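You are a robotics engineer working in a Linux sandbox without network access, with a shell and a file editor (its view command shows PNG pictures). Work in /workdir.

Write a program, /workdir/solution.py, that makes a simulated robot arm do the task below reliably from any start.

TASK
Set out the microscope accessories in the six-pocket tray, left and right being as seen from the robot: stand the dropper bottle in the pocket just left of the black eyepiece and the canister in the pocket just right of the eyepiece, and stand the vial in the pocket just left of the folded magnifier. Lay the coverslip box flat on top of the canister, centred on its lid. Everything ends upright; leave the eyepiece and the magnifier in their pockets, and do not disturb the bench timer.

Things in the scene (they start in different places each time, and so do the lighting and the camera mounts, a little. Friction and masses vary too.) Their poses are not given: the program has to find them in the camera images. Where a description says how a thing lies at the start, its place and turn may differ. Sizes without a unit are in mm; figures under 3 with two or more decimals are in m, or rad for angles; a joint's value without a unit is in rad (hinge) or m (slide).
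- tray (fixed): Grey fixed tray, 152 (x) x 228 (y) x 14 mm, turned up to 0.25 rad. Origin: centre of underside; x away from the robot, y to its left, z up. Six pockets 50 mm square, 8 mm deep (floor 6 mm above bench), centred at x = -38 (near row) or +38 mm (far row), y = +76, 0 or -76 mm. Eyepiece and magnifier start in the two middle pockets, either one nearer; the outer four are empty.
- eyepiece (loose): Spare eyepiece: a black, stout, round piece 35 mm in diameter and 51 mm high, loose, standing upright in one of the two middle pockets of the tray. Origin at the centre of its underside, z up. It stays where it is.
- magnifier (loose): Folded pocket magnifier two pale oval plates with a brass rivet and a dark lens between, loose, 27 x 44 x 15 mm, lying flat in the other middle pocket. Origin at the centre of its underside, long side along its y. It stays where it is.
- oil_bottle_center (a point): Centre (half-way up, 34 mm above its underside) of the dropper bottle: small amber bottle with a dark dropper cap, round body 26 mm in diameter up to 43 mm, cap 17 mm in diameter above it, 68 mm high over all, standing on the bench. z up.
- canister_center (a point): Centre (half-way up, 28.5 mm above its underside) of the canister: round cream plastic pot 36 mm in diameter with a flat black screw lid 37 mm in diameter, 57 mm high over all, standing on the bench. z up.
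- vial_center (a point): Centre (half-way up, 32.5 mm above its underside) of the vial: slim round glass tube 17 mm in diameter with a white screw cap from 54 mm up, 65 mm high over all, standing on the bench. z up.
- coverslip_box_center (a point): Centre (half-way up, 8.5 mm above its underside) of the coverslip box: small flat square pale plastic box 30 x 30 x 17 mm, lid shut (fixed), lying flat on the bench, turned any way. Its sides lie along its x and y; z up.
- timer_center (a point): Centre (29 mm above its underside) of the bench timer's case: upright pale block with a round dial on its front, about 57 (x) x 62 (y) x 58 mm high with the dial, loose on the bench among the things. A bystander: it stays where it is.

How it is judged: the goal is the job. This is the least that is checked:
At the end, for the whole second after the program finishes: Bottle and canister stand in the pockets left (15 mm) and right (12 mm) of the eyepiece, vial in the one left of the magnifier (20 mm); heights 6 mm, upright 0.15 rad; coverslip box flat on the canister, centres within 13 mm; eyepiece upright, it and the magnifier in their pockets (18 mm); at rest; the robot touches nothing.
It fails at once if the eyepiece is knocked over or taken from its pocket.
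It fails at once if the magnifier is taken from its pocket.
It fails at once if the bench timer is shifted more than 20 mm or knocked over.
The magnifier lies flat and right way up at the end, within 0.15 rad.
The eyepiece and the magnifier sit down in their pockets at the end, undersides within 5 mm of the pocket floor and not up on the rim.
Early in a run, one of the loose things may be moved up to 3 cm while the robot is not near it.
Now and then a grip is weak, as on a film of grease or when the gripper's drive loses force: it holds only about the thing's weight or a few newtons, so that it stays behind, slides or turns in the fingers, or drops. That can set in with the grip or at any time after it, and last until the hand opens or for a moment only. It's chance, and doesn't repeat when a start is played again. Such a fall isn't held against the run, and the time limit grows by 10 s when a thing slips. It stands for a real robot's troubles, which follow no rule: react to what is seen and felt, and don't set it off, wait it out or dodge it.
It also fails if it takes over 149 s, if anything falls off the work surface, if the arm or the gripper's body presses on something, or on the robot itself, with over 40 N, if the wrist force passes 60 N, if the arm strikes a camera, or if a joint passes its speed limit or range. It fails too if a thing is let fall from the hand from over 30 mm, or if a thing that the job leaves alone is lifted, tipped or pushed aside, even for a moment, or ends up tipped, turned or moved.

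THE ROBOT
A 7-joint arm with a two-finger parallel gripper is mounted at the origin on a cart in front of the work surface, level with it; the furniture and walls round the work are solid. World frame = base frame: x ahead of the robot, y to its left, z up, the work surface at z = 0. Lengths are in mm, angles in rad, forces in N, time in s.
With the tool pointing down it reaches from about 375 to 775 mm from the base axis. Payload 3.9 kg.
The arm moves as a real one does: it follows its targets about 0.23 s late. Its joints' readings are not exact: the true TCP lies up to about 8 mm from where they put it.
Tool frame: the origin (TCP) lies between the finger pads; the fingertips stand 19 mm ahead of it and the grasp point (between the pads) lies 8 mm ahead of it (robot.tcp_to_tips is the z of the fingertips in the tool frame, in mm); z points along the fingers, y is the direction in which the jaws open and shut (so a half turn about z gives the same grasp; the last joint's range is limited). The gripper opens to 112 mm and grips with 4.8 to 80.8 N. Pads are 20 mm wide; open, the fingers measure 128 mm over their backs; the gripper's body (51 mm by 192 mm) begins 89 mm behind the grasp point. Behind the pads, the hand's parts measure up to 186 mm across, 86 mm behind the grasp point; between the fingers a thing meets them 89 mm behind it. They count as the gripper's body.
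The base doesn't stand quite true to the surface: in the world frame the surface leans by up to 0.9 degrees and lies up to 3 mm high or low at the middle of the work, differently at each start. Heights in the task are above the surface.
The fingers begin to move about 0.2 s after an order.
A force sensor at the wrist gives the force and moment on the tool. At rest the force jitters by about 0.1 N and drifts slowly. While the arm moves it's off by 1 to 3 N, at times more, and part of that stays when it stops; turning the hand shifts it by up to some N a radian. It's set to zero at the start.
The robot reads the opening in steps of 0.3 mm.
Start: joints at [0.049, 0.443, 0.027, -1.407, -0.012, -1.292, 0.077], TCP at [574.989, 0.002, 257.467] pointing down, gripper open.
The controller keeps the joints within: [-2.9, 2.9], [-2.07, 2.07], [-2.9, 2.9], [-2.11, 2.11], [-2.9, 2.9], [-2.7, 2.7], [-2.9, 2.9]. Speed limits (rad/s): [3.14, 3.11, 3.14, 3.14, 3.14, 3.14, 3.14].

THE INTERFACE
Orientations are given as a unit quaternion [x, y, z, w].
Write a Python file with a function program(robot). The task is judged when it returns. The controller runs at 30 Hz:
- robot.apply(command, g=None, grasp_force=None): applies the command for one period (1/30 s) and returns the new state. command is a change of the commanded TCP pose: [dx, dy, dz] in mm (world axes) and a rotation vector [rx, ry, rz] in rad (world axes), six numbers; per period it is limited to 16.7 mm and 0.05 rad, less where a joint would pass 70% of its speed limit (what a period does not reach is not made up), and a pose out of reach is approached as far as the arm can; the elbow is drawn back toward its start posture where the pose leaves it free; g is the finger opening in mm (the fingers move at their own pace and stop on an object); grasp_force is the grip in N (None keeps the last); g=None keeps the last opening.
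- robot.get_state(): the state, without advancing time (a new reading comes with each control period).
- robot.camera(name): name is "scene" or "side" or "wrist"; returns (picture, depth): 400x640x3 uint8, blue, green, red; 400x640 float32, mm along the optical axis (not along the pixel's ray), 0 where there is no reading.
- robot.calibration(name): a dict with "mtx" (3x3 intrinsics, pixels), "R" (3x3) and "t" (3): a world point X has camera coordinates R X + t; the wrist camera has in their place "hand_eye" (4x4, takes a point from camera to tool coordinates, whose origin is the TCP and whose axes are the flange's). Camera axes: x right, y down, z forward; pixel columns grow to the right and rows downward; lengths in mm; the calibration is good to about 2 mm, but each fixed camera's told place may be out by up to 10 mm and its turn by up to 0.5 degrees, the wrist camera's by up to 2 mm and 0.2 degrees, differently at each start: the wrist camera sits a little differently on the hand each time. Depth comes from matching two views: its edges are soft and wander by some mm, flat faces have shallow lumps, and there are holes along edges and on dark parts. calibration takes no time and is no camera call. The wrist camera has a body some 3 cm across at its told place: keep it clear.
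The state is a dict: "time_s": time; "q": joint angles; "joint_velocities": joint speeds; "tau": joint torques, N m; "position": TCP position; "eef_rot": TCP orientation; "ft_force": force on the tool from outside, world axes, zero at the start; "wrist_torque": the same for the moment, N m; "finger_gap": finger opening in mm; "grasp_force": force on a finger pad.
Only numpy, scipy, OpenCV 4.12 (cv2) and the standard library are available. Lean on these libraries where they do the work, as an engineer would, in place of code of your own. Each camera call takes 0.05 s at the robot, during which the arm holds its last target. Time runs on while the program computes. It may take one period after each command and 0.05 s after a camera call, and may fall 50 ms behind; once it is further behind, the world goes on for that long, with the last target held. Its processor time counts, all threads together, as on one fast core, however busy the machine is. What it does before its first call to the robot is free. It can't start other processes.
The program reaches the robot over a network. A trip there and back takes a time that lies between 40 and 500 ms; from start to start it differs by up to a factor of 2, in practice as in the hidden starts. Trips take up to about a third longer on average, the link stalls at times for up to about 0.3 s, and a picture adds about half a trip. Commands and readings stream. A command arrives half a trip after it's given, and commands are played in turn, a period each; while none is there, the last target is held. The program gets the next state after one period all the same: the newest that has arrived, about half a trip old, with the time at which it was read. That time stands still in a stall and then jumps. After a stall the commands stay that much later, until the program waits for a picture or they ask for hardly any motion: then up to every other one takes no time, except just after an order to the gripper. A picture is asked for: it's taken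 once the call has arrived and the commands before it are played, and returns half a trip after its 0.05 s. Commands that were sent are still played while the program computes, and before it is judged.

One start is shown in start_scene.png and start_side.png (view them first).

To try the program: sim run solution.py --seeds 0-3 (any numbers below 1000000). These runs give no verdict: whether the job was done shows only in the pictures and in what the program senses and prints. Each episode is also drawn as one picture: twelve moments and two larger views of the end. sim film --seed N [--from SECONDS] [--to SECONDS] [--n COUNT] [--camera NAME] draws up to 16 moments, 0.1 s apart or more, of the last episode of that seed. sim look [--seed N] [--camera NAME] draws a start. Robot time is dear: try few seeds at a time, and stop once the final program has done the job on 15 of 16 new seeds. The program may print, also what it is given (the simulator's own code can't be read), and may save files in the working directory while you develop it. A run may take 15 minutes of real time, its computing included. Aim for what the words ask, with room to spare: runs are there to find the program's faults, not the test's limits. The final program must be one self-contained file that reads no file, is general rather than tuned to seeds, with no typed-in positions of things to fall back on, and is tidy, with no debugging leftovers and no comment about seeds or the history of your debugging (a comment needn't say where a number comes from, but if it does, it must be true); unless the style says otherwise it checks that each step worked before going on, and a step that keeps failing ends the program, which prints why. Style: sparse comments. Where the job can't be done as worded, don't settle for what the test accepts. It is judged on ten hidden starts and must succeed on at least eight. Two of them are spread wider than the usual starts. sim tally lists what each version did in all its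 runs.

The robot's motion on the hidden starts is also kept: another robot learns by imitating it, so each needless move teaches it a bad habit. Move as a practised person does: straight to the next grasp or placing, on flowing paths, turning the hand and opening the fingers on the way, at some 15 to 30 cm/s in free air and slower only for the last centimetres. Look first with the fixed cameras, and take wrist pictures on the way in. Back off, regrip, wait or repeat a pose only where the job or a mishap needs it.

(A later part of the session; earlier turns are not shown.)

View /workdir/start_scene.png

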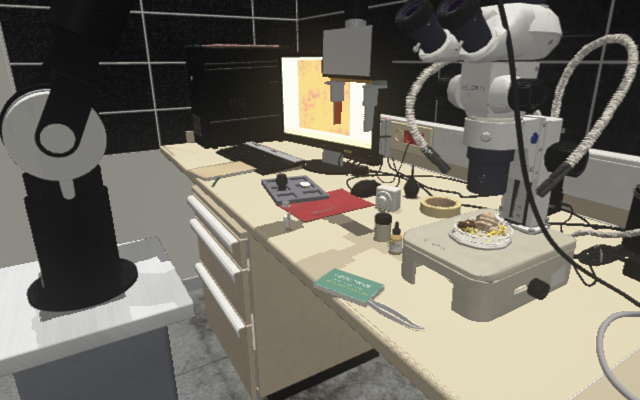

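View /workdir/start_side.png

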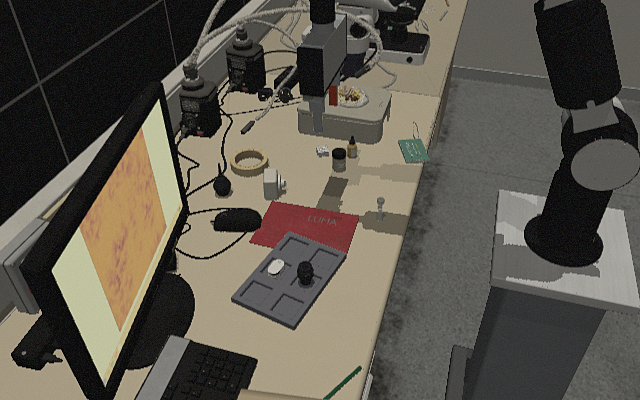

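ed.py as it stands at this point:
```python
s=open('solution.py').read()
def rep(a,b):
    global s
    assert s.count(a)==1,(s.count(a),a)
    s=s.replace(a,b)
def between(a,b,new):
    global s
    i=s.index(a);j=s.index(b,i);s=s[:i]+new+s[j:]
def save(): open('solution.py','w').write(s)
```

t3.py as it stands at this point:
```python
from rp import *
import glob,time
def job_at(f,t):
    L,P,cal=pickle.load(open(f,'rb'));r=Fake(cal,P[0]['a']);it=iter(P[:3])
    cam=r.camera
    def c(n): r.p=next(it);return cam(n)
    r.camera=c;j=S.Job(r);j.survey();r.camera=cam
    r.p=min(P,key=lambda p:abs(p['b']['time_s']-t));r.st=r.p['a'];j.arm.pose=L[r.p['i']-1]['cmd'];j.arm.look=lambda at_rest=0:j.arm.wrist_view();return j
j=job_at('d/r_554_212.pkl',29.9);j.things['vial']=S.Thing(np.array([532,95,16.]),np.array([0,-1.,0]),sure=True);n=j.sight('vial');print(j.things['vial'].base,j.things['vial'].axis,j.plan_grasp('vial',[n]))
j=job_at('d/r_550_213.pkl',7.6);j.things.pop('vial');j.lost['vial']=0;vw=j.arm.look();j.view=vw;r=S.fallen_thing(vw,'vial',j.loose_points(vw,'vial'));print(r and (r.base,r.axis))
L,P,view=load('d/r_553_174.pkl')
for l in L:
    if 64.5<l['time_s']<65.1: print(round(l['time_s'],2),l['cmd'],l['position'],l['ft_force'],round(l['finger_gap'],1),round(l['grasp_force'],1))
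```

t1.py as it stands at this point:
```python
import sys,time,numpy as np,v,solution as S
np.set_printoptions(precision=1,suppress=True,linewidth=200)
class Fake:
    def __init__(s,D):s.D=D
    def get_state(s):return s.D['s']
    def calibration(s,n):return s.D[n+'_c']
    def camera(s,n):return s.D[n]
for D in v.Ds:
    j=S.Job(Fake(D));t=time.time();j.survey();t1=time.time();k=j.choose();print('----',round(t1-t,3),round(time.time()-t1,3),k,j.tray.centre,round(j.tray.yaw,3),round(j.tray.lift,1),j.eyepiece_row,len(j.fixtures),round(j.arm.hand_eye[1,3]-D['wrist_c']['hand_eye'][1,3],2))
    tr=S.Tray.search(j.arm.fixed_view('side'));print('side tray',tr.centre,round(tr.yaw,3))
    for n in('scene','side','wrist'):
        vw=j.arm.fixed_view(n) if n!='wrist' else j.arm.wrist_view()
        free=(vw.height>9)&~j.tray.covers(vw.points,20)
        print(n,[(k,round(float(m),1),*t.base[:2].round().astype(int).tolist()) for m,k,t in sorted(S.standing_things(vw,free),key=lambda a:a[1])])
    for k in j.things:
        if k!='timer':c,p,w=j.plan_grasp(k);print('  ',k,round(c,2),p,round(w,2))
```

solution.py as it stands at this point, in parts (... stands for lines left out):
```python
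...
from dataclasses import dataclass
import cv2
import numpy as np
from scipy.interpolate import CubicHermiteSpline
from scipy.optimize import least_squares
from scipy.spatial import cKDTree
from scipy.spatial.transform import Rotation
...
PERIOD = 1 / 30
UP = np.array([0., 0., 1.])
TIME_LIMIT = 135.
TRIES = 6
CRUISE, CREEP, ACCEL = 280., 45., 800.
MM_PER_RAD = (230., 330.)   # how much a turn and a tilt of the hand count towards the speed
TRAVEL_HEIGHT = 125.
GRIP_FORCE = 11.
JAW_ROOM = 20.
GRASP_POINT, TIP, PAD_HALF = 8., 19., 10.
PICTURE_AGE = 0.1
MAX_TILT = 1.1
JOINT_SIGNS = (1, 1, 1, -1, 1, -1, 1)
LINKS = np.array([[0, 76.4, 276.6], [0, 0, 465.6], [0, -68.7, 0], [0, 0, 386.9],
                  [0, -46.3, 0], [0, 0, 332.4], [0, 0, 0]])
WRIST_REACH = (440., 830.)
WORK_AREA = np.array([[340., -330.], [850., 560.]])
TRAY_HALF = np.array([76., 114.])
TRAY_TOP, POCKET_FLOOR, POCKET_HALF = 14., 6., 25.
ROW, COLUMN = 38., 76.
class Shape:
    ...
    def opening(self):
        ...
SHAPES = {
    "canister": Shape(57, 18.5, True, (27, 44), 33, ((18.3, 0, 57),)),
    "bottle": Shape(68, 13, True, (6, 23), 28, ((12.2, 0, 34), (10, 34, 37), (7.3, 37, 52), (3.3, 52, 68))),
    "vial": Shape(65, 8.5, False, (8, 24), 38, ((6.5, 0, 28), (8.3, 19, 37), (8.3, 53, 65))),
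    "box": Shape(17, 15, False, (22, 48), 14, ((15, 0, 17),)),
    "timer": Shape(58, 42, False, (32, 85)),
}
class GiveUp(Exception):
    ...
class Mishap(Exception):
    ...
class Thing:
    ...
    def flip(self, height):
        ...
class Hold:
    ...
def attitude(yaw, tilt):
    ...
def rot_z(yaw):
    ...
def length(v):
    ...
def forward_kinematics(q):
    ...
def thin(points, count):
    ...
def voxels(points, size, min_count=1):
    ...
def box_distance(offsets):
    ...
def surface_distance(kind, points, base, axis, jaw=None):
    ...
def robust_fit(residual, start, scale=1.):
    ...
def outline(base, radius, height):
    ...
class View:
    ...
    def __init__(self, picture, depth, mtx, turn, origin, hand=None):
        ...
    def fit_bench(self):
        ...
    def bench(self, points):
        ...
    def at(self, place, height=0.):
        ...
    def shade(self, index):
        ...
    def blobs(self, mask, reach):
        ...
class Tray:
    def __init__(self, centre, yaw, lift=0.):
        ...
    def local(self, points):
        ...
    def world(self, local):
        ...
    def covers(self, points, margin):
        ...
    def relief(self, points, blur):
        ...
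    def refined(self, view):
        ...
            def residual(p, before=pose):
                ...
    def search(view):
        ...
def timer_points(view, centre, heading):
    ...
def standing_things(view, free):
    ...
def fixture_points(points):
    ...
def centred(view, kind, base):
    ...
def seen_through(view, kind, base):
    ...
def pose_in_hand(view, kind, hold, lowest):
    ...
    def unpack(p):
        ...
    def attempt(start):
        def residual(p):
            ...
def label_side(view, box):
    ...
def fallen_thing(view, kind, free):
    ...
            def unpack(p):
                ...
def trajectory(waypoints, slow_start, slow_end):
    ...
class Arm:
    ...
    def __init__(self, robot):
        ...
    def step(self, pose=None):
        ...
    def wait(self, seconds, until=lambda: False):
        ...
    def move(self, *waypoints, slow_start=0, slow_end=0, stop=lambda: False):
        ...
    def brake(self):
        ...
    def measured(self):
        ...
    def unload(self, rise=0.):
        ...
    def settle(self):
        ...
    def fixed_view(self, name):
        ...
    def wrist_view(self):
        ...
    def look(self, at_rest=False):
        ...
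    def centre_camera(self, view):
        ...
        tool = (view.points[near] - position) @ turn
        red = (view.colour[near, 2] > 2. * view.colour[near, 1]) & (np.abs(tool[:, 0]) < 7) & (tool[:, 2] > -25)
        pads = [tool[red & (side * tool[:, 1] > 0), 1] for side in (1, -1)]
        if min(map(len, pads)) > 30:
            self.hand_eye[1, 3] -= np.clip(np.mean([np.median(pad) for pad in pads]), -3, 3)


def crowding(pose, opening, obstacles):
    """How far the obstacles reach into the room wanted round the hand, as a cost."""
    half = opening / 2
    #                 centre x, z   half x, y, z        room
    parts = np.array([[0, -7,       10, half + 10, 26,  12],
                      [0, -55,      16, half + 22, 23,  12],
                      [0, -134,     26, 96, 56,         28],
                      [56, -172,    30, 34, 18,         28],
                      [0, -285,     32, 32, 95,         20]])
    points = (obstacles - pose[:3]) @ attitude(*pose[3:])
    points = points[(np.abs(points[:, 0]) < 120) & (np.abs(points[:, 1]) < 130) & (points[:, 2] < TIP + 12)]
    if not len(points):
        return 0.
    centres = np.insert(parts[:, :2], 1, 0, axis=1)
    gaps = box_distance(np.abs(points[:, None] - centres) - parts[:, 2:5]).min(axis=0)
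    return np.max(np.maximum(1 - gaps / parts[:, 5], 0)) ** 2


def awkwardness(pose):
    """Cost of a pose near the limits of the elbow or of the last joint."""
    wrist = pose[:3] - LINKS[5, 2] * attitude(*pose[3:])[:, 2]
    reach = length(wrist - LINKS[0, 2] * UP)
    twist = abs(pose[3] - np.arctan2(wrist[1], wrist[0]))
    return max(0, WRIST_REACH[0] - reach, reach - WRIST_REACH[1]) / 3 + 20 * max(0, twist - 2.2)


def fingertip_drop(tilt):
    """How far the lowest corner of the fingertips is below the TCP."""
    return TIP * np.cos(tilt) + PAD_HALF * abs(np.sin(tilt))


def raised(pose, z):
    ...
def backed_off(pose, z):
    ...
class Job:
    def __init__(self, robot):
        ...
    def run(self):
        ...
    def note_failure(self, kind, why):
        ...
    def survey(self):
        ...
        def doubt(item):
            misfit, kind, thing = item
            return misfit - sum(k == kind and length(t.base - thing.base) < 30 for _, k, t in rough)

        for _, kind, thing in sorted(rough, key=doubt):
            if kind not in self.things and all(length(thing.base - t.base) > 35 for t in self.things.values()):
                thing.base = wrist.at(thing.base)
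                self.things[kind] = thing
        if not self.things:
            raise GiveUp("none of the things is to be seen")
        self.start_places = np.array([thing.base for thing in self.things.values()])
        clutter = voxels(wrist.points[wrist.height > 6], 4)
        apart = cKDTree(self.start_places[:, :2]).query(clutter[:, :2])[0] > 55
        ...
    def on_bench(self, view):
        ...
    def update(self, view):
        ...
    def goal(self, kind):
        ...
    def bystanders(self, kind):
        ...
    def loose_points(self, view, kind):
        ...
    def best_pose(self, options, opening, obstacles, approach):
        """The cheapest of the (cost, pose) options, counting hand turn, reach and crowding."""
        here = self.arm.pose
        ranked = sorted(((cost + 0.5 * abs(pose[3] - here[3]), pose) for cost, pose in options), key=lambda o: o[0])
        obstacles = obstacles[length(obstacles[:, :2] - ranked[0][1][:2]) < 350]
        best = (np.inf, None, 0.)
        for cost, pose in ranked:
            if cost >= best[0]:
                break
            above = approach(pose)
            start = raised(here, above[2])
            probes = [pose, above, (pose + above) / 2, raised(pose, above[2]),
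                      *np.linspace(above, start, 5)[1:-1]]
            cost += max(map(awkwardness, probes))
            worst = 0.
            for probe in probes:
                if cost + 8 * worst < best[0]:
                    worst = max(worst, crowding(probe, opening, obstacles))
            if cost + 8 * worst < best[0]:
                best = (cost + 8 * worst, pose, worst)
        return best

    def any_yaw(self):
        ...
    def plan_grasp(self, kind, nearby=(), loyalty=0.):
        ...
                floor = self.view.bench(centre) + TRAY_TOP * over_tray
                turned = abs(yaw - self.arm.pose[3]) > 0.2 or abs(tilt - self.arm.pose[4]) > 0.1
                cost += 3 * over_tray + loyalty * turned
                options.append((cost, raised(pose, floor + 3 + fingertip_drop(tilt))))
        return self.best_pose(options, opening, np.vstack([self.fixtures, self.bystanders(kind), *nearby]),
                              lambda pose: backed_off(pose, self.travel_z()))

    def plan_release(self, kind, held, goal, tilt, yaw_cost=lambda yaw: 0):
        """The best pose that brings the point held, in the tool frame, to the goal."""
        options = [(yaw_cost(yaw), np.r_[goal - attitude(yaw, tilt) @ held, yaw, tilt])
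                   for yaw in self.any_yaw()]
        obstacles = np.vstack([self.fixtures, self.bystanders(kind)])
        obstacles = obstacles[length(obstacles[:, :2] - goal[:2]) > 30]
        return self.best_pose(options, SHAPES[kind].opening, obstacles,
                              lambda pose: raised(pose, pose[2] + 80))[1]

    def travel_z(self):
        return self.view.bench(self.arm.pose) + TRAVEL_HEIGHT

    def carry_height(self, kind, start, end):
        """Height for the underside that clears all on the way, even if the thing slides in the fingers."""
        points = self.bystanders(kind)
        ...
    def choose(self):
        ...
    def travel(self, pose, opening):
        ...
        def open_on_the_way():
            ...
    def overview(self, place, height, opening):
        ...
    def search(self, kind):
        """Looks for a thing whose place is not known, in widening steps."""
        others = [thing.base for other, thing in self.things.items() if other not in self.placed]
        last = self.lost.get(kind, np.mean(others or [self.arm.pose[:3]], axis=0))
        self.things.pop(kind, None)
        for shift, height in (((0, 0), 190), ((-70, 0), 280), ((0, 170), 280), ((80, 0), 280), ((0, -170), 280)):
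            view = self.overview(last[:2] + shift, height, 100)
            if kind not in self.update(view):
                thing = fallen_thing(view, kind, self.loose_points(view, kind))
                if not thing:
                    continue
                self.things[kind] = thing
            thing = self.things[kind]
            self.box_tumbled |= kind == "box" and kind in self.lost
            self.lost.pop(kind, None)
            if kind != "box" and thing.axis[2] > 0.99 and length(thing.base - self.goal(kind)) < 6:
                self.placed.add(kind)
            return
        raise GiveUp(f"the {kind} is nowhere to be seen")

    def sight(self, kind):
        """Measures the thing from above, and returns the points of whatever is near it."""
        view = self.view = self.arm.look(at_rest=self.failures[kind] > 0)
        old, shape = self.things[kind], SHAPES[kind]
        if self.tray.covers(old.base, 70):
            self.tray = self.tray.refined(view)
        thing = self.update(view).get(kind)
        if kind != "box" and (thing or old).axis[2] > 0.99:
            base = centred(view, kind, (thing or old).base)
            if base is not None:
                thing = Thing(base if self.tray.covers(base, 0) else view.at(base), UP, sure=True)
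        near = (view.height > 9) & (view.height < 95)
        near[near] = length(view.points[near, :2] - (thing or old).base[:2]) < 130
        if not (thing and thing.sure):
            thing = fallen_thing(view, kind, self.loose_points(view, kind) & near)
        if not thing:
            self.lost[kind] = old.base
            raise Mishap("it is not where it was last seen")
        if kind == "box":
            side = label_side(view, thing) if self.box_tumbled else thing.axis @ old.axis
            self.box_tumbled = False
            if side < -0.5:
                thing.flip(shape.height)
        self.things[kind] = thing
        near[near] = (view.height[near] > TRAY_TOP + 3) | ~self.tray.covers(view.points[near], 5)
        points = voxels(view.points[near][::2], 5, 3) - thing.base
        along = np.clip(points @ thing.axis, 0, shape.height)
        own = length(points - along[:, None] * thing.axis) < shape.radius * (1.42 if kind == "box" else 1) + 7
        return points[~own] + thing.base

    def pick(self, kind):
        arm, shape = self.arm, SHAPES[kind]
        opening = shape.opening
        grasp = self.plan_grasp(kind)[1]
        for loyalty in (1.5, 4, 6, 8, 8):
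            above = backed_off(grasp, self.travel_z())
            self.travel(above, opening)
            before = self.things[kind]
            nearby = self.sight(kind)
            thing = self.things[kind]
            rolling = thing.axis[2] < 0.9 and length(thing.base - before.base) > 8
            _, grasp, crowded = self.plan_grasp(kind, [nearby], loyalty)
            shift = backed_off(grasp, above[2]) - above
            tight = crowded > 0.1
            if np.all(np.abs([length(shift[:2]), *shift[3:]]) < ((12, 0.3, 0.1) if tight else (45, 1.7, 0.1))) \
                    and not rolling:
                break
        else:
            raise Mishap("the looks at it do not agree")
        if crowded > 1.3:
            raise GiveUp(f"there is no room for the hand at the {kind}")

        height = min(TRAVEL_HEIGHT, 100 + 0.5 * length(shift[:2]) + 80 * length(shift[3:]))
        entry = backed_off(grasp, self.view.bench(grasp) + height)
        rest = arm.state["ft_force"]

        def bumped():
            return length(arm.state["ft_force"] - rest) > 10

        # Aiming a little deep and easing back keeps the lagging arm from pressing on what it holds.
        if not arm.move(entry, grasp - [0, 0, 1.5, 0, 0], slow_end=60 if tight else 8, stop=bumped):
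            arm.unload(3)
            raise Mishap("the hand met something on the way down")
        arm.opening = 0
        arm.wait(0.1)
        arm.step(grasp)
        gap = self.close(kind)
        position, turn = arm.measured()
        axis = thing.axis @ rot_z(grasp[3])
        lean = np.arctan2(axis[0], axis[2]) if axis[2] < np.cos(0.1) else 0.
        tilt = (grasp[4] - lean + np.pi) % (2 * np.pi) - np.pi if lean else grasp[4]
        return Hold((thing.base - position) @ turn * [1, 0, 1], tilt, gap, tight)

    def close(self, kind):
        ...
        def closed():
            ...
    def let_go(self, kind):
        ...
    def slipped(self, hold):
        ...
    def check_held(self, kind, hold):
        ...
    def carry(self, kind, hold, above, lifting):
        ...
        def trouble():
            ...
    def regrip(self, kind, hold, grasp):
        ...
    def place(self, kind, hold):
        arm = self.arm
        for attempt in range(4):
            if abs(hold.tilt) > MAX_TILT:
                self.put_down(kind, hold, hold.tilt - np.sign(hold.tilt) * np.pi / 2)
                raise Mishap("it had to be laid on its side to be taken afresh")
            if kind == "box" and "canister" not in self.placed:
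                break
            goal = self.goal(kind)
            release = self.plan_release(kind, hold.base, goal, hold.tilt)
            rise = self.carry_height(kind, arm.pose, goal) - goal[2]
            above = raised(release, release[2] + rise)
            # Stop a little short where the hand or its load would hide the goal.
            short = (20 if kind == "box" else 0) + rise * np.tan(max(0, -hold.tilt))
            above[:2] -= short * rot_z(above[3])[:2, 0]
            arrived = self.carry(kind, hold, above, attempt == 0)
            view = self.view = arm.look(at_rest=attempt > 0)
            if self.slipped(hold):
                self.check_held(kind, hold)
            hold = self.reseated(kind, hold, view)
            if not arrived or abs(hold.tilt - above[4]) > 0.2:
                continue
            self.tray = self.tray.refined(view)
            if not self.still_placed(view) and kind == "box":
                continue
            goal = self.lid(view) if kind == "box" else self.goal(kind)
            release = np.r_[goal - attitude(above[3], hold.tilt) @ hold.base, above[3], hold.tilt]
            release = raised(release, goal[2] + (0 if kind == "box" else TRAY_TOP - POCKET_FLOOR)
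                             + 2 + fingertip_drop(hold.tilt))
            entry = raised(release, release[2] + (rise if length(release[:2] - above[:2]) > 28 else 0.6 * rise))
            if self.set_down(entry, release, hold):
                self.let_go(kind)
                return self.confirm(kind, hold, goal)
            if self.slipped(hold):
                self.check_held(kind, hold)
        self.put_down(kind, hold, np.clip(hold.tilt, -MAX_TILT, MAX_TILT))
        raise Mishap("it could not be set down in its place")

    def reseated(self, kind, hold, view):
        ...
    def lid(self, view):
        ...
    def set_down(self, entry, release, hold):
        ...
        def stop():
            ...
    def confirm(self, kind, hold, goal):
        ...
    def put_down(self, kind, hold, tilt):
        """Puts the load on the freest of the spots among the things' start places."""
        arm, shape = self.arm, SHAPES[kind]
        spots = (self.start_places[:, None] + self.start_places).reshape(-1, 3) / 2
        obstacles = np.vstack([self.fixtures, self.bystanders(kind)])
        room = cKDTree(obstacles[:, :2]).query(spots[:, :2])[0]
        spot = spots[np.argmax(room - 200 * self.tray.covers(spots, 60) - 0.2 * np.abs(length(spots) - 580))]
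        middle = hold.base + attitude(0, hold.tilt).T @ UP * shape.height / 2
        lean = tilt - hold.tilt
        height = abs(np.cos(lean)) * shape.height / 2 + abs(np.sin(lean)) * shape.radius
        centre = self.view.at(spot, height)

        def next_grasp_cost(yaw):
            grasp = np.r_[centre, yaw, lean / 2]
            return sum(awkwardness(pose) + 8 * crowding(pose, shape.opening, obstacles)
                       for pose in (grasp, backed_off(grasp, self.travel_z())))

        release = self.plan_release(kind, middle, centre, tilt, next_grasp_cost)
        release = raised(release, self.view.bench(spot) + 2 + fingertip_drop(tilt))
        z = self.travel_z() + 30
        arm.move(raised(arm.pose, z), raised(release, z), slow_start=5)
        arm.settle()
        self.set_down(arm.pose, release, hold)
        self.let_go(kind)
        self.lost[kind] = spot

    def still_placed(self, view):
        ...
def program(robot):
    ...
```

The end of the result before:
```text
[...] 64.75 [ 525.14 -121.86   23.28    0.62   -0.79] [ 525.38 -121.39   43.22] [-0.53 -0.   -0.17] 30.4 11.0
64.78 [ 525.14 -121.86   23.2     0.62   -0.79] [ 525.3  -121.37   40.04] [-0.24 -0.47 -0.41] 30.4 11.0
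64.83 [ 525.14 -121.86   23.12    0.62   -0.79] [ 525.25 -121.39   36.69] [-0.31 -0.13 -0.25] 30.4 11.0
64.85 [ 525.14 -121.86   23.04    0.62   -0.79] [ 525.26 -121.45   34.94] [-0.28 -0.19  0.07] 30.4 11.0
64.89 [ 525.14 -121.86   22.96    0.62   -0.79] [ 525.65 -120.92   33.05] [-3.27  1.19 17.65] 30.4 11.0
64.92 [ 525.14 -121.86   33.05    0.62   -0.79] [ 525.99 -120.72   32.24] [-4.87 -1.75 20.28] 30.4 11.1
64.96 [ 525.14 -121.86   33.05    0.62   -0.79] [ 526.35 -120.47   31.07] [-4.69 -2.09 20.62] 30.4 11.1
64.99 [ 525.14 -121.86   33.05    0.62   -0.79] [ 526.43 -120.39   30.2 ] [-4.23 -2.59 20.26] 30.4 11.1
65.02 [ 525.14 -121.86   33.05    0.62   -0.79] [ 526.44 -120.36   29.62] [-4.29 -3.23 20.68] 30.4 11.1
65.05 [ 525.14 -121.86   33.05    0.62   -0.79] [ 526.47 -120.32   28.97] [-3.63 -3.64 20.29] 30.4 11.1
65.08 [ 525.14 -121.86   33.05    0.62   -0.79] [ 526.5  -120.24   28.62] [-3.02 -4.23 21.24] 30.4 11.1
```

```bash
cd /workdir; python3 - <<'E'
from ed import *
rep("""        arm.settle()
        self.set_down(arm.pose""","""        release[2] += arm.look(at_rest=True).bench(spot) - self.view.bench(spot)
        self.set_down(arm.pose""")
save()
E
cat solution.py rec_tail.py > dev2.py; sim run dev2.py --seeds 13 | grep -v pose_in; (cat solution.py rec_tail.py hook.py; echo 'DROP=("bottle","canister")') > dev.py;  sim run dev.py --seeds 15-16 | grep -v -E 'pose_in_hand| lid '
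```

```text
seed 13: ran (44.21 s, 0.57 s of it while the program computed)
  peaks (forces smoothed over 0.04 s; joint_speed as a share of its limit): {'wrist_N': 8.49, 'joint_speed': 0.31}
  printed:
        1.84 sight ('bottle', array([512.82,  24.93,   6.9 ]), array([0., 0., 1.]))
        3.24 pick ('bottle', array([512.82,  24.93,  42.9 ,   0.  ,   0.  ]), array([-0.4 , -0.  , 36.91]), 0.0, 25.7)
        7.25 set_down (True, array([614.45, 334.24,  50.57,   0.  ,   0.  ]), array([ 0.82, -0.  ,  0.78]), array([567.18, 263.37]), -0.121, 0.1)
        10.71 sight ('vial', array([ 477.36, -143.25,    5.4 ]), array([0., 0., 1.]))
        12.19 pick ('vial', array([ 477.36, -143.25,   51.4 ,   -0.26,    0.  ]), array([-0.58,  0.  , 46.88]), 0.0, 16.8)
        17.15 set_down (True, array([538.98, 343.27,  60.78,  -0.26,   0.  ]), array([ 0.65, -0.31, -1.19]), array([566.72, 263.31]), -0.124, 0.1)
        20.72 sight ('canister', array([ 631.01, -128.2 ,    5.52]), array([0., 0., 1.]))
        22.35 pick ('canister', array([ 631.01, -128.2 ,   46.52,   -0.26,    0.  ]), array([-0.69,  0.  , 40.9 ]), 0.0, 36.6)
        26.6 set_down (True, array([598.48, 181.28,  54.05,  -0.26,   0.  ]), array([ 0.89, -0.69, -0.16]), array([569.35, 261.52]), -0.122, 0.2)
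        29.29 sight ('box', array([585.39, -15.61,   6.92]), array([0., 0., 1.]))
        31.68 sight ('box', array([582.85,  -9.86,   2.87]), array([0., 0., 1.]))
        34.07 sight ('box', array([584.7 , -16.3 ,   6.56]), array([0., 0., 1.]))
        36.43 pick ('box', array([576.92, -18.07,  30.38,   0.22,  -0.25]), array([ 2.84,  0.  , 25.  ]), -0.25, 30.4)
        39.05 lid [-0.41 -0.2  -0.56]
        40.68 set_down (True, array([588.24, 179.51,  93.87,   0.22,  -0.25]), array([0.44, 0.26, 0.13]), array([568.97, 261.76]), -0.123, 0.2)
    Done 42.7833
    /workdir/d/r_570_264.pkl
seed 13 drawn, picture: /workdir/pics/film_32_13.png
1 run
seed 15: stopped at 56.48 s: the arm or the gripper's body pressed on something with over 40 N (arm wrist1 on stereo_microscope_c17) (56.48 s, 1.11 s of it while the program computed)
  peaks (forces smoothed over 0.04 s; joint_speed as a share of its limit): {'wrist_N': 22.57, 'joint_speed': 0.64}
  printed:
        2.28 sight ('bottle', array([496.86,   5.25,   2.6 ]), array([0., 0., 1.]))
        3.65 pick ('bottle', array([496.86,   5.25,  38.6 ,   0.  ,   0.  ]), array([-0.43, -0.  , 36.98]), 0.0, 25.7)
    DROP bottle 5.0167
    5.7 s, bottle: it slipped out of the fingers
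        7.22 fallen_thing (array([528.78, 218.44,  20.24]), array([-0.18, -0.98, -0.04]))
        11.57 fallen_thing (array([535.8 , 203.84,  20.52]), array([-0.17, -0.99, -0.03]))
        11.57 sight ('bottle', array([535.8 , 203.84,  20.52]), array([-0.17, -0.99, -0.03]))
        12.81 fallen_thing (array([536.43, 203.81,  20.66]), array([-0.18, -0.98, -0.04]))
        12.81 sight ('bottle', array([536.43, 203.81,  20.66]), array([-0.18, -0.98, -0.04]))
        14.38 pick ('bottle', array([529.48, 166.71,  26.07,  -1.76,   0.81]), array([-22.12,   0.  ,  31.61]), -0.81, 25.7)
        21.15 set_down (False, array([537.53, 448.34,  46.3 ,  -1.23,  -0.81]), array([ -0.52, -18.57,   9.28]), array([559.81, 358.66]), -0.228, 0.3)
        26.11 set_down (True, array([531.43, 451.28,  41.31,  -0.97,  -0.81]), array([ 2.  , -3.02,  1.54]), array([556.84, 360.5 ]), -0.228, 0.2)
        30.42 sight ('vial', array([ 668.9 , -181.25,    1.51]), array([0., 0., 1.]))
        31.75 pick ('vial', array([ 668.9 , -181.25,   47.51,   -0.97,    0.  ]), array([-1.03, -0.  , 46.43]), 0.0, 16.5)
        36.72 set_down (True, array([615.45, 424.05,  61.08,  -0.97,   0.  ]), array([ 0.3 , -0.08, -0.12]), array([560.45, 359.64]), -0.231, 0.2)
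        40.7 sight ('canister', array([ 472.72, -180.2 ,   -0.57]), array([0., 0., 1.]))
        42.09 pick ('canister', array([ 472.72, -180.2 ,   40.43,   -2.02,    0.  ]), array([ 0.89, -0.  , 40.53]), 0.0, 36.6)
    DROP canister 43.0583
    43.8 s, canister: it slipped out of the fingers
        45.03 fallen_thing (array([496.6 , -42.48,  16.17]), array([ 0.34, -0.94,  0.01]))
        46.91 fallen_thing (array([497.22, -45.75,  18.26]), array([ 0.34, -0.94,  0.02]))
        46.91 sight ('canister', array([497.22, -45.75,  18.26]), array([ 0.34, -0.94,  0.02]))
        48.35 pick ('canister', array([506.8 , -72.58,  26.91,  -1.23,   0.  ]), array([-28.57,   0.  ,   9.14]), -1.55, 35.8)
        52.75 set_down (True, array([497.03,   6.  ,  28.58,  -2.01,   0.02]), array([ 0.19,  0.24, -0.5 ]), array([560.45, 359.64]), -0.231, 0.2)
    53.1 s, canister: it had to be laid on its side to be taken afresh
        54.81 fallen_thing (array([512.83,  33.06,  18.72]), array([-0.43, -0.9 , -0.  ]))
seed 16: ran (100.34 s, 1.57 s of it while the program computed)
  peaks (forces smoothed over 0.04 s; joint_speed as a share of its limit): {'wrist_N': 16.22, 'joint_speed': 0.51}
  printed:
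        2.4 sight ('vial', array([712.42,  34.4 ,   8.84]), array([0., 0., 1.]))
        3.73 pick ('vial', array([712.42,  34.4 ,  54.84,   0.  ,   0.  ]), array([-0.57,  0.  , 46.88]), 0.0, 16.5)
        8.45 set_down (True, array([475.03, 432.8 ,  59.4 ,   0.  ,   0.  ]), array([ 0.54, -0.1 ,  0.03]), array([506.22, 353.99]), -0.081, 0.2)
        12.27 sight ('bottle', array([707.89,  11.96,   9.02]), array([0., 0., 1.]))
        13.8 pick ('bottle', array([707.89,  11.96,  45.02,   0.  ,   0.  ]), array([-0.52,  0.  , 36.85]), 0.0, 25.7)
    DROP bottle 14.6333
    15.4 s, bottle: it slipped out of the fingers
        16.78 fallen_thing (array([647.16, 139.8 ,  24.26]), array([-0.75,  0.66, -0.01]))
        20.31 fallen_thing (array([643.69, 141.74,  16.98]), array([-0.75,  0.66, -0.  ]))
        20.31 sight ('bottle', array([643.69, 141.74,  16.98]), array([-0.75,  0.66, -0.  ]))
        21.42 fallen_thing (array([643.16, 141.65,  16.85]), array([-0.75,  0.66, -0.  ]))
        21.42 sight ('bottle', array([643.16, 141.65,  16.85]), array([-0.75,  0.66, -0.  ]))
        23.05 pick ('bottle', array([614.83, 166.47,  23.65,  -0.72,  -0.79]), array([20.89,  0.  , 32.42]), 0.79, 25.7)
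        28.81 set_down (True, array([556.88, 414.3 ,  54.8 ,  -1.51,   0.79]), array([0.4 , 0.69, 0.26]), array([511.85, 348.41]), -0.089, 0.2)
        32.42 sight ('canister', array([549.07, -30.97,   8.31]), array([0., 0., 1.]))
        33.78 pick ('canister', array([549.07, -30.97,  49.31,  -1.51,   0.  ]), array([ 0.19,  0.  , 41.69]), 0.0, 36.6)
    DROP canister 34.65
    35.4 s, canister: it slipped out of the fingers
        36.78 fallen_thing (array([578.51, 116.84,  26.47]), array([0.97, 0.23, 0.05]))
        40.73 fallen_thing (array([573.9 , 112.19,  27.11]), array([0.97, 0.23, 0.04]))
        40.73 sight ('canister', array([573.9 , 112.19,  27.11]), array([0.97, 0.23, 0.04]))
        42.19 pick ('canister', array([601.63, 118.67,  36.25,   0.23,   0.  ]), array([-28.25,  -0.  ,   9.85]), -1.53, 35.8)
        46.85 set_down (True, array([515.89,  39.83,  35.  ,   1.01,   0.04]), array([ 0.83, -0.56,  2.11]), array([512.63, 355.14]), -0.076, 0.1)
    47.3 s, canister: it had to be laid on its side to be taken afresh
        48.81 fallen_thing (array([534.86,  -7.15,  25.77]), array([0.54, 0.84, 0.02]))
        50.35 fallen_thing (array([551.03, -18.12,  25.26]), array([0.57, 0.82, 0.04]))
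        50.35 sight ('canister', array([551.03, -18.12,  25.26]), array([0.57, 0.82, 0.04]))
        51.65 fallen_thing (array([551.69, -18.25,  25.52]), array([0.56, 0.83, 0.03]))
        51.65 sight ('canister', array([551.69, -18.25,  25.52]), array([0.56, 0.83, 0.03]))
        53.18 pick ('canister', array([561.33,  -4.14,  34.05,   0.97,   0.  ]), array([-16.43,  -0.  ,   9.45]), -1.54, 35.8)
        56.61 set_down (True, array([509.18,  29.99,  35.33,   0.97,   0.03]), array([ 0.62, -0.59,  1.85]), array([511.54, 348.23]), -0.081, 0.2)
    57.0 s, canister: it had to be laid on its side to be taken afresh
        58.52 fallen_thing (array([538.79, -11.45,  25.38]), array([0.59, 0.81, 0.04]))
        60.08 fallen_thing (array([552.09, -21.54,  25.43]), array([0.62, 0.79, 0.04]))
        60.08 sight ('canister', array([552.09, -21.54,  25.43]), array([0.62, 0.79, 0.04]))
        61.28 fallen_thing (array([552.53, -21.87,  25.29]), array([0.61, 0.79, 0.04]))
        61.28 sight ('canister', array([552.53, -21.87,  25.29]), array([0.61, 0.79, 0.04]))
        62.75 pick ('canister', array([569.86,   0.73,  34.31,   0.92,   0.  ]), array([-28.82,  -0.  ,   9.78]), -1.54, 35.8)
        66.13 set_down (True, array([516.23,  40.24,  34.93,   0.92,   0.04]), array([ 0.44, -0.84,  2.2 ]), array([510.55, 348.53]), -0.076, 0.3)
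    66.6 s, canister: it had to be laid on its side to be taken afresh
        68.07 fallen_thing (array([541.9 , -17.47,  24.85]), array([0.63, 0.77, 0.05]))
        69.7 fallen_thing (array([554.17, -28.23,  25.42]), array([0.65, 0.76, 0.04]))
        69.7 sight ('canister', array([554.17, -28.23,  25.42]), array([0.65, 0.76, 0.04]))
        70.88 fallen_thing (array([554.54, -28.13,  25.45]), array([0.64, 0.76, 0.03]))
        70.88 sight ('canister', array([554.54, -28.13,  25.45]), array([0.64, 0.76, 0.03]))
        72.38 pick ('canister', array([572.89,  -6.34,  34.3 ,   0.87,   0.  ]), array([-28.86,  -0.  ,   9.72]), -1.54, 35.8)
        76.34 set_down (True, array([548.85, -31.5 ,  35.66,   1.13,   0.03]), array([ 0.29, -0.25, -0.28]), array([510.9 , 348.61]), -0.077, 0.2)
    76.8 s, canister: it had to be laid on its side to be taken afresh
        78.24 fallen_thing (array([536.25, -59.34,  25.53]), array([0.42, 0.91, 0.04]))
        80.56 fallen_thing (array([533.6 , -54.83,  21.25]), array([0.42, 0.91, 0.04]))
        80.56 sight ('canister', array([533.6 , -54.83,  21.25]), array([0.42, 0.91, 0.04]))
        82.3 pick ('canister', array([551.6 , -16.3 ,  28.34,   1.13,   0.77]), array([-25.7 ,  -0.  ,  34.82]), -0.77, 36.9)
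        88.54 set_down (True, array([539.28, 257.14,  53.36,   1.13,  -0.77]), array([ 2.2 , -2.09,  0.84]), array([510.53, 341.34]), -0.088, 0.2)
        91.63 sight ('box', array([619.24,  13.95,   8.35]), array([0., 0., 1.]))
        93.07 pick ('box', array([619.24,  13.95,  30.35,   1.92,   0.  ]), array([ 0.23, -0.  , 22.78]), 0.0, 30.4)
        96.55 set_down (True, array([545.31, 264.22,  92.79,   1.92,   0.  ]), array([ 0.08,  1.06, -0.01]), array([510.99, 348.3 ]), -0.084, 0.2)
    Done 98.775
    /workdir/d/r_509_350.pkl
seed 15 drawn, picture: /workdir/pics/film_34_15.png
seed 16 drawn, picture: /workdir/pics/film_34_16.png
2 run
```

```bash
cd /workdir; sim film --seed 15 --from 55.5 --to 56.5 --n 2; sed -i '/^j=job_at/,$d' t3.py; cat > t4.py <<'E'
from t3 import *
j=job_at('d/r_509_350.pkl',51.6)
for k in('vial','bottle'):j.things[k]=S.Thing(j.goal(k),S.UP);j.placed.add(k)
j.things['canister']=S.Thing(np.array([551,-18,25.]),np.array([.57,.82,0.03]),sure=True);n=j.sight('canister');print({k:t.base for k,t in j.things.items()})
bp=j.best_pose
def show(options,op,obs,ap):
    for c,p in options:
        if abs(p[3]-1)<1:print(round(c,2),p,[ (round(float(S.awkwardness(q)),2),round(float(S.crowding(q,op,obs)),2),round(float(S.crowding(q,op,j.fixtures)),2)) for q in(p,ap(p))])
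    return bp(options,op,obs,ap)
j.best_pose=show;print(j.plan_grasp('canister',[n]))
E
python3 t4.py; ls pics | grep part
```

```text
picture: /workdir/pics/part_2_15.png
{'bottle': array([555.67, 423.52,  14.54]), 'box': array([616.85,  13.49,   9.01]), 'vial': array([479.91, 429.48,  13.5 ]), 'canister': array([551.69, -18.25,  25.52]), 'timer': array([416.28,  57.  ,   6.02])}
0.0 [575.69  16.89  32.4    0.97   0.77] [(0.0, 2.18, 0.0), (0.0, 1.07, 1.07)]
0.48 [575.27  16.27  33.04   0.97   0.65] [(0.0, 2.09, 0.0), (0.0, 0.0, 0.0)]
0.48 [576.07  17.43  31.67   0.97   0.89] [(0.0, 2.29, 0.0), (11.28, 4.91, 4.91)]
0.96 [574.81  15.59  33.58   0.97   0.52] [(0.0, 2.02, 0.0), (0.0, 0.0, 0.0)]
4.0 [567.76   5.27  34.39   0.97   0.  ] [(0.0, 0.46, 0.0), (0.0, 0.0, 0.0)]
5.0 [561.33  -4.14  34.05   0.97   0.  ] [(0.0, 0.0, 0.0), (0.0, 0.0, 0.0)]
5.0 [574.19  14.68  34.74   0.97   0.  ] [(0.0, 2.37, 0.0), (0.0, 0.0, 0.0)]
(np.float64(5.0036524763816), array([561.33,  -4.14,  34.05,   0.97,   0.  ]), 0.0)
part_0_1.png
part_1_9.png
part_2_15.png
```

View /workdir/pics/part_2_15.png

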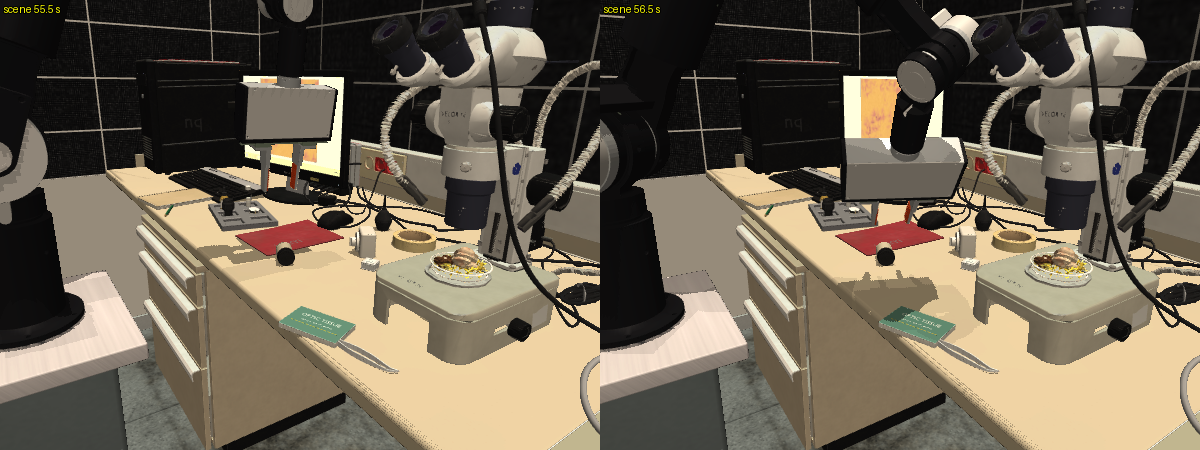

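```bash
cd /workdir; python3 - <<'E'
from ed import *
between("def crowding(","def fingertip_drop(",'''def wrist_frame(pose):
    """With the elbow up: the wrist's centre, its distance from the shoulder, and the forearm's direction."""
    shoulder, upper, fore, hand = LINKS[[0, 1, 3, 5], 2]
    wrist = pose[:3] - hand * attitude(*pose[3:])[:, 2]
    reach = length(wrist - shoulder * UP)
    pitch = np.arcsin((wrist[2] - shoulder) / reach) \\
        - np.arccos(np.clip((reach ** 2 + fore ** 2 - upper ** 2) / (2 * reach * fore), -1, 1))
    return wrist, reach, np.r_[np.cos(pitch) * wrist[:2] / length(wrist[:2]), np.sin(pitch)]


def crowding(pose, opening, obstacles):
    """How far the obstacles reach into the room wanted round the hand and the wrist, as a cost."""
    half = opening / 2
    # Rows: fingertips, fingers, body, camera, flange. Columns: centre x, y, z, half sizes, room wanted.
    parts = np.array([[0, 0, -7, 10, half + 10, 26, 12],
                      [0, 0, -55, 16, half + 22, 23, 12],
                      [0, 0, -134, 26, 96, 56, 28],
                      [56, 0, -172, 30, 34, 18, 28],
                      [0, 0, -285, 32, 32, 95, 20]])
    turn = attitude(*pose[3:])
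    points = (obstacles - pose[:3]) @ turn
    points = points[(np.abs(points[:, 0]) < 120) & (np.abs(points[:, 1]) < 130) & (points[:, 2] < TIP + 12)]
    gaps = box_distance(np.abs(points[:, None] - parts[:, :3]) - parts[:, 3:6]).min(axis=0, initial=np.inf)

    # The wrist joint's housing and the forearm stand out to one side.
    wrist, _, forearm = wrist_frame(pose)
    side = np.cross(forearm, turn[:, 2])
    centres = wrist + 65 * side / length(side) - np.outer([0, 100], forearm)
    points = obstacles[length(obstacles - wrist) < 220]
    housing = length(points[:, None] - centres).min(initial=np.inf) - 50
    return max(0, 1 - housing / 35, *(1 - gaps / parts[:, 6])) ** 2


def awkwardness(pose):
    """Cost of a pose near the limits of the elbow or of the last joint, or with the wrist nearly straight."""
    wrist, reach, forearm = wrist_frame(pose)
    twist = abs(pose[3] - np.arctan2(wrist[1], wrist[0]))
    bend = length(np.cross(forearm, attitude(*pose[3:])[:, 2]))
    return (max(0, WRIST_REACH[0] - reach, reach - WRIST_REACH[1]) / 3
            + 20 * max(0, twist - 2.2) + 20 * max(0, 0.4 - bend))


''')
rep("ranked[0][1][:2]) < 350]","ranked[0][1][:2]) < 350 + obstacles[:, 2]]")
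between("    def plan_release(","    def travel_z(",'''    def plan_release(self, kind, held, goal, tilt, approach, yaw_cost=lambda yaw: 0):
        """The best pose that brings the point held, in the tool frame, to the goal."""
        options = [(yaw_cost(yaw), np.r_[goal - attitude(yaw, tilt) @ held, yaw, tilt])
                   for yaw in self.any_yaw()]
        obstacles = np.vstack([self.fixtures, self.bystanders(kind)])
        obstacles = obstacles[length(obstacles[:, :2] - goal[:2]) > 30]
        return self.best_pose(options, SHAPES[kind].opening, obstacles, approach)[1]

''')
between("            release = self.plan_release(kind, hold.base","            arrived =",'''            rise = self.carry_height(kind, arm.pose, goal) - goal[2]
            # Stop a little short where the hand or its load would hide the goal.
            short = (20 if kind == "box" else 0) + rise * np.tan(max(0, -hold.tilt))

            def stand_off(pose):
                return pose + np.r_[rot_z(pose[3]) @ [-short, 0, rise], 0, 0]

            above = stand_off(self.plan_release(kind, hold.base, goal, hold.tilt, stand_off))
''')
rep("""        release = self.plan_release(kind, middle, centre, tilt, next_grasp_cost)
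""","""        z = self.travel_z() + 30
        release = self.plan_release(kind, middle, centre, tilt, lambda pose: raised(pose, z), next_grasp_cost)
""")
rep("""        z = self.travel_z() + 30
        arm.move(raised(arm.pose, z)""","""        arm.move(raised(arm.pose, z)""")
rep("""        thing = self.update(view).get(kind)
""","""        seen = self.update(view)
        thing = seen.get(kind)
""")
rep("""        self.things[kind] = thing
        near[near] =""","""        self.things[kind] = thing
        # The arm's own error differs from pose to pose; it shifts a neighbouring timer just as much.
        timer, drift = self.things.get("timer"), thing.base - old.base
        if again and timer and "timer" not in seen and length(drift) < 10:
            timer.base, timer.points = timer.base + drift, timer.points + drift
        near[near] =""")
rep("def sight(self, kind):","def sight(self, kind, again):")
rep("at_rest=self.failures[kind] > 0","at_rest=again or self.failures[kind] > 0")
rep("for loyalty in (1.5, 4, 6, 8, 8):","for look in range(5):")
rep("self.sight(kind)","self.sight(kind, look > 0)")
rep("[nearby], loyalty)","[nearby], 5 if look else 1.5)")
save()
E
sed -i 's/^    print(.side tray.*//' t1.py; OMP_NUM_THREADS=1 python3 t1.py | grep -v -E '^(scene|side|wrist)'; python3 - <<'E'
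from t3 import *
j=job_at('d/r_509_350.pkl',51.6);j.arm.pose=np.array([500,40,190,-1.6,0]);j.things={'canister':S.Thing(np.array([512.8,33,18.7]),np.array([-.43,-.9,0]))};print(j.plan_grasp('canister'))
for t in(.53,.66,.78):
    p=np.r_[497,0,25,-2.02,t];print(t,S.crowding(S.backed_off(p,125),57,j.fixtures),S.awkwardness(S.backed_off(p,125)))
E
```

```text
---- 0.348 0.215 bottle [490.8 259.8] -0.209 0.2 38.0 3701 0.52
   box 0.34 [679.2  -7.   25.7  -0.7   0. ] 0.0
   bottle 0.0 [611.8 -82.4  37.1   0.    0. ] 0.0
   canister 0.66 [ 609.6 -197.1   40.1    1.3    0. ] 0.0
   vial 1.9 [ 498.2 -210.    42.4    1.3    0.2] 0.0
---- 0.198 0.036 bottle [543.4 284.7] 0.04 0.1 38.0 3244 0.85
   box 0.27 [644.9  19.9  28.4   0.5   0. ] 0.0
   canister 0.0 [ 598.  -117.2   44.1    0.     0. ] 0.0
   bottle 0.0 [661.3 -80.7  41.5   0.    0. ] 0.0
   vial 0.0 [451.3   5.1  46.3   0.    0. ] 0.0
---- 0.17 0.043 vial [566.4 332.3] -0.243 0.1 38.0 3175 0.39
   bottle 0.26 [ 580.9 -149.1   39.4    0.5    0. ] 0.0
   box 1.97 [ 689.3 -209.8   27.8    1.4    0.2] 0.0
   vial 0.0 [616.3  18.5  53.3   0.    0. ] 0.0
   canister 0.65 [ 480.4 -174.6   42.3    1.3    0. ] 0.0
---- 0.204 0.072 bottle [505.2 261. ] 0.224 0.1 38.0 3009 2.11
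   box 0.32 [458.9   4.7  26.3  -0.6   0. ] 0.0
   canister 0.52 [ 546.4 -173.6   44.2    1.     0. ] 0.0
   bottle 0.0 [598.5 -83.2  40.1   0.    0. ] 0.0
   vial 0.0 [624.9   3.4  50.9   0.    0. ] 0.0
---- 0.164 0.049 bottle [573.5 266.6] -0.108 0.1 -38.0 2795 0.31
   bottle 0.0 [473.6  10.   37.    0.    0. ] 0.0
   box 3.62 [ 610.1 -190.9   23.    -1.    -0.2] 0.16
   canister 0.26 [ 593.9 -136.9   41.    -0.5    0. ] 0.0
   vial 0.0 [614.1 -22.6  48.7   0.    0. ] 0.0
---- 0.174 0.035 vial [504.8 249. ] -0.208 0.2 38.0 3627 0.73
   box 0.24 [ 640.  -120.2   29.2    0.5    0. ] 0.0
   bottle 0.13 [576.9 -82.9  43.    0.3   0. ] 0.0
   vial 0.0 [603.9 -25.1  53.5   0.    0. ] 0.0
   canister 0.65 [ 489.5 -168.9   46.8    1.3    0. ] 0.0
---- 0.175 0.163 bottle [583.  348.1] -0.065 0.2 -38.0 3072 0.19
   box 1.14 [ 615.4 -142.5   28.6    0.6    0. ] 0.11
   bottle 0.0 [561.1 -57.1  43.3   0.    0. ] 0.0
   vial 2.04 [ 472.5 -220.5   50.6    1.6    0.2] 0.0
   canister 0.0 [661.  -91.2  48.5   0.    0. ] 0.0
---- 0.179 0.037 bottle [595.8 244.9] -0.137 0.2 38.0 3276 1.55
   bottle 0.0 [714.1 -83.1  42.8   0.    0. ] 0.0
   canister 0.0 [589.2  -0.5  46.6   0.    0. ] 0.0
   vial 0.0 [456.4 -37.6  48.    0.    0. ] 0.0
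   box 0.0 [ 445.  -130.1   21.9    0.     0. ] 0.0
(np.float64(1.168254319711766), array([495.13,  -3.97,  31.56,  -2.02,   0.53]), 0.0)
0.53 0 0.0
0.66 0.30779200998213563 0.0
0.78 1.3979956486595442 0.0
```

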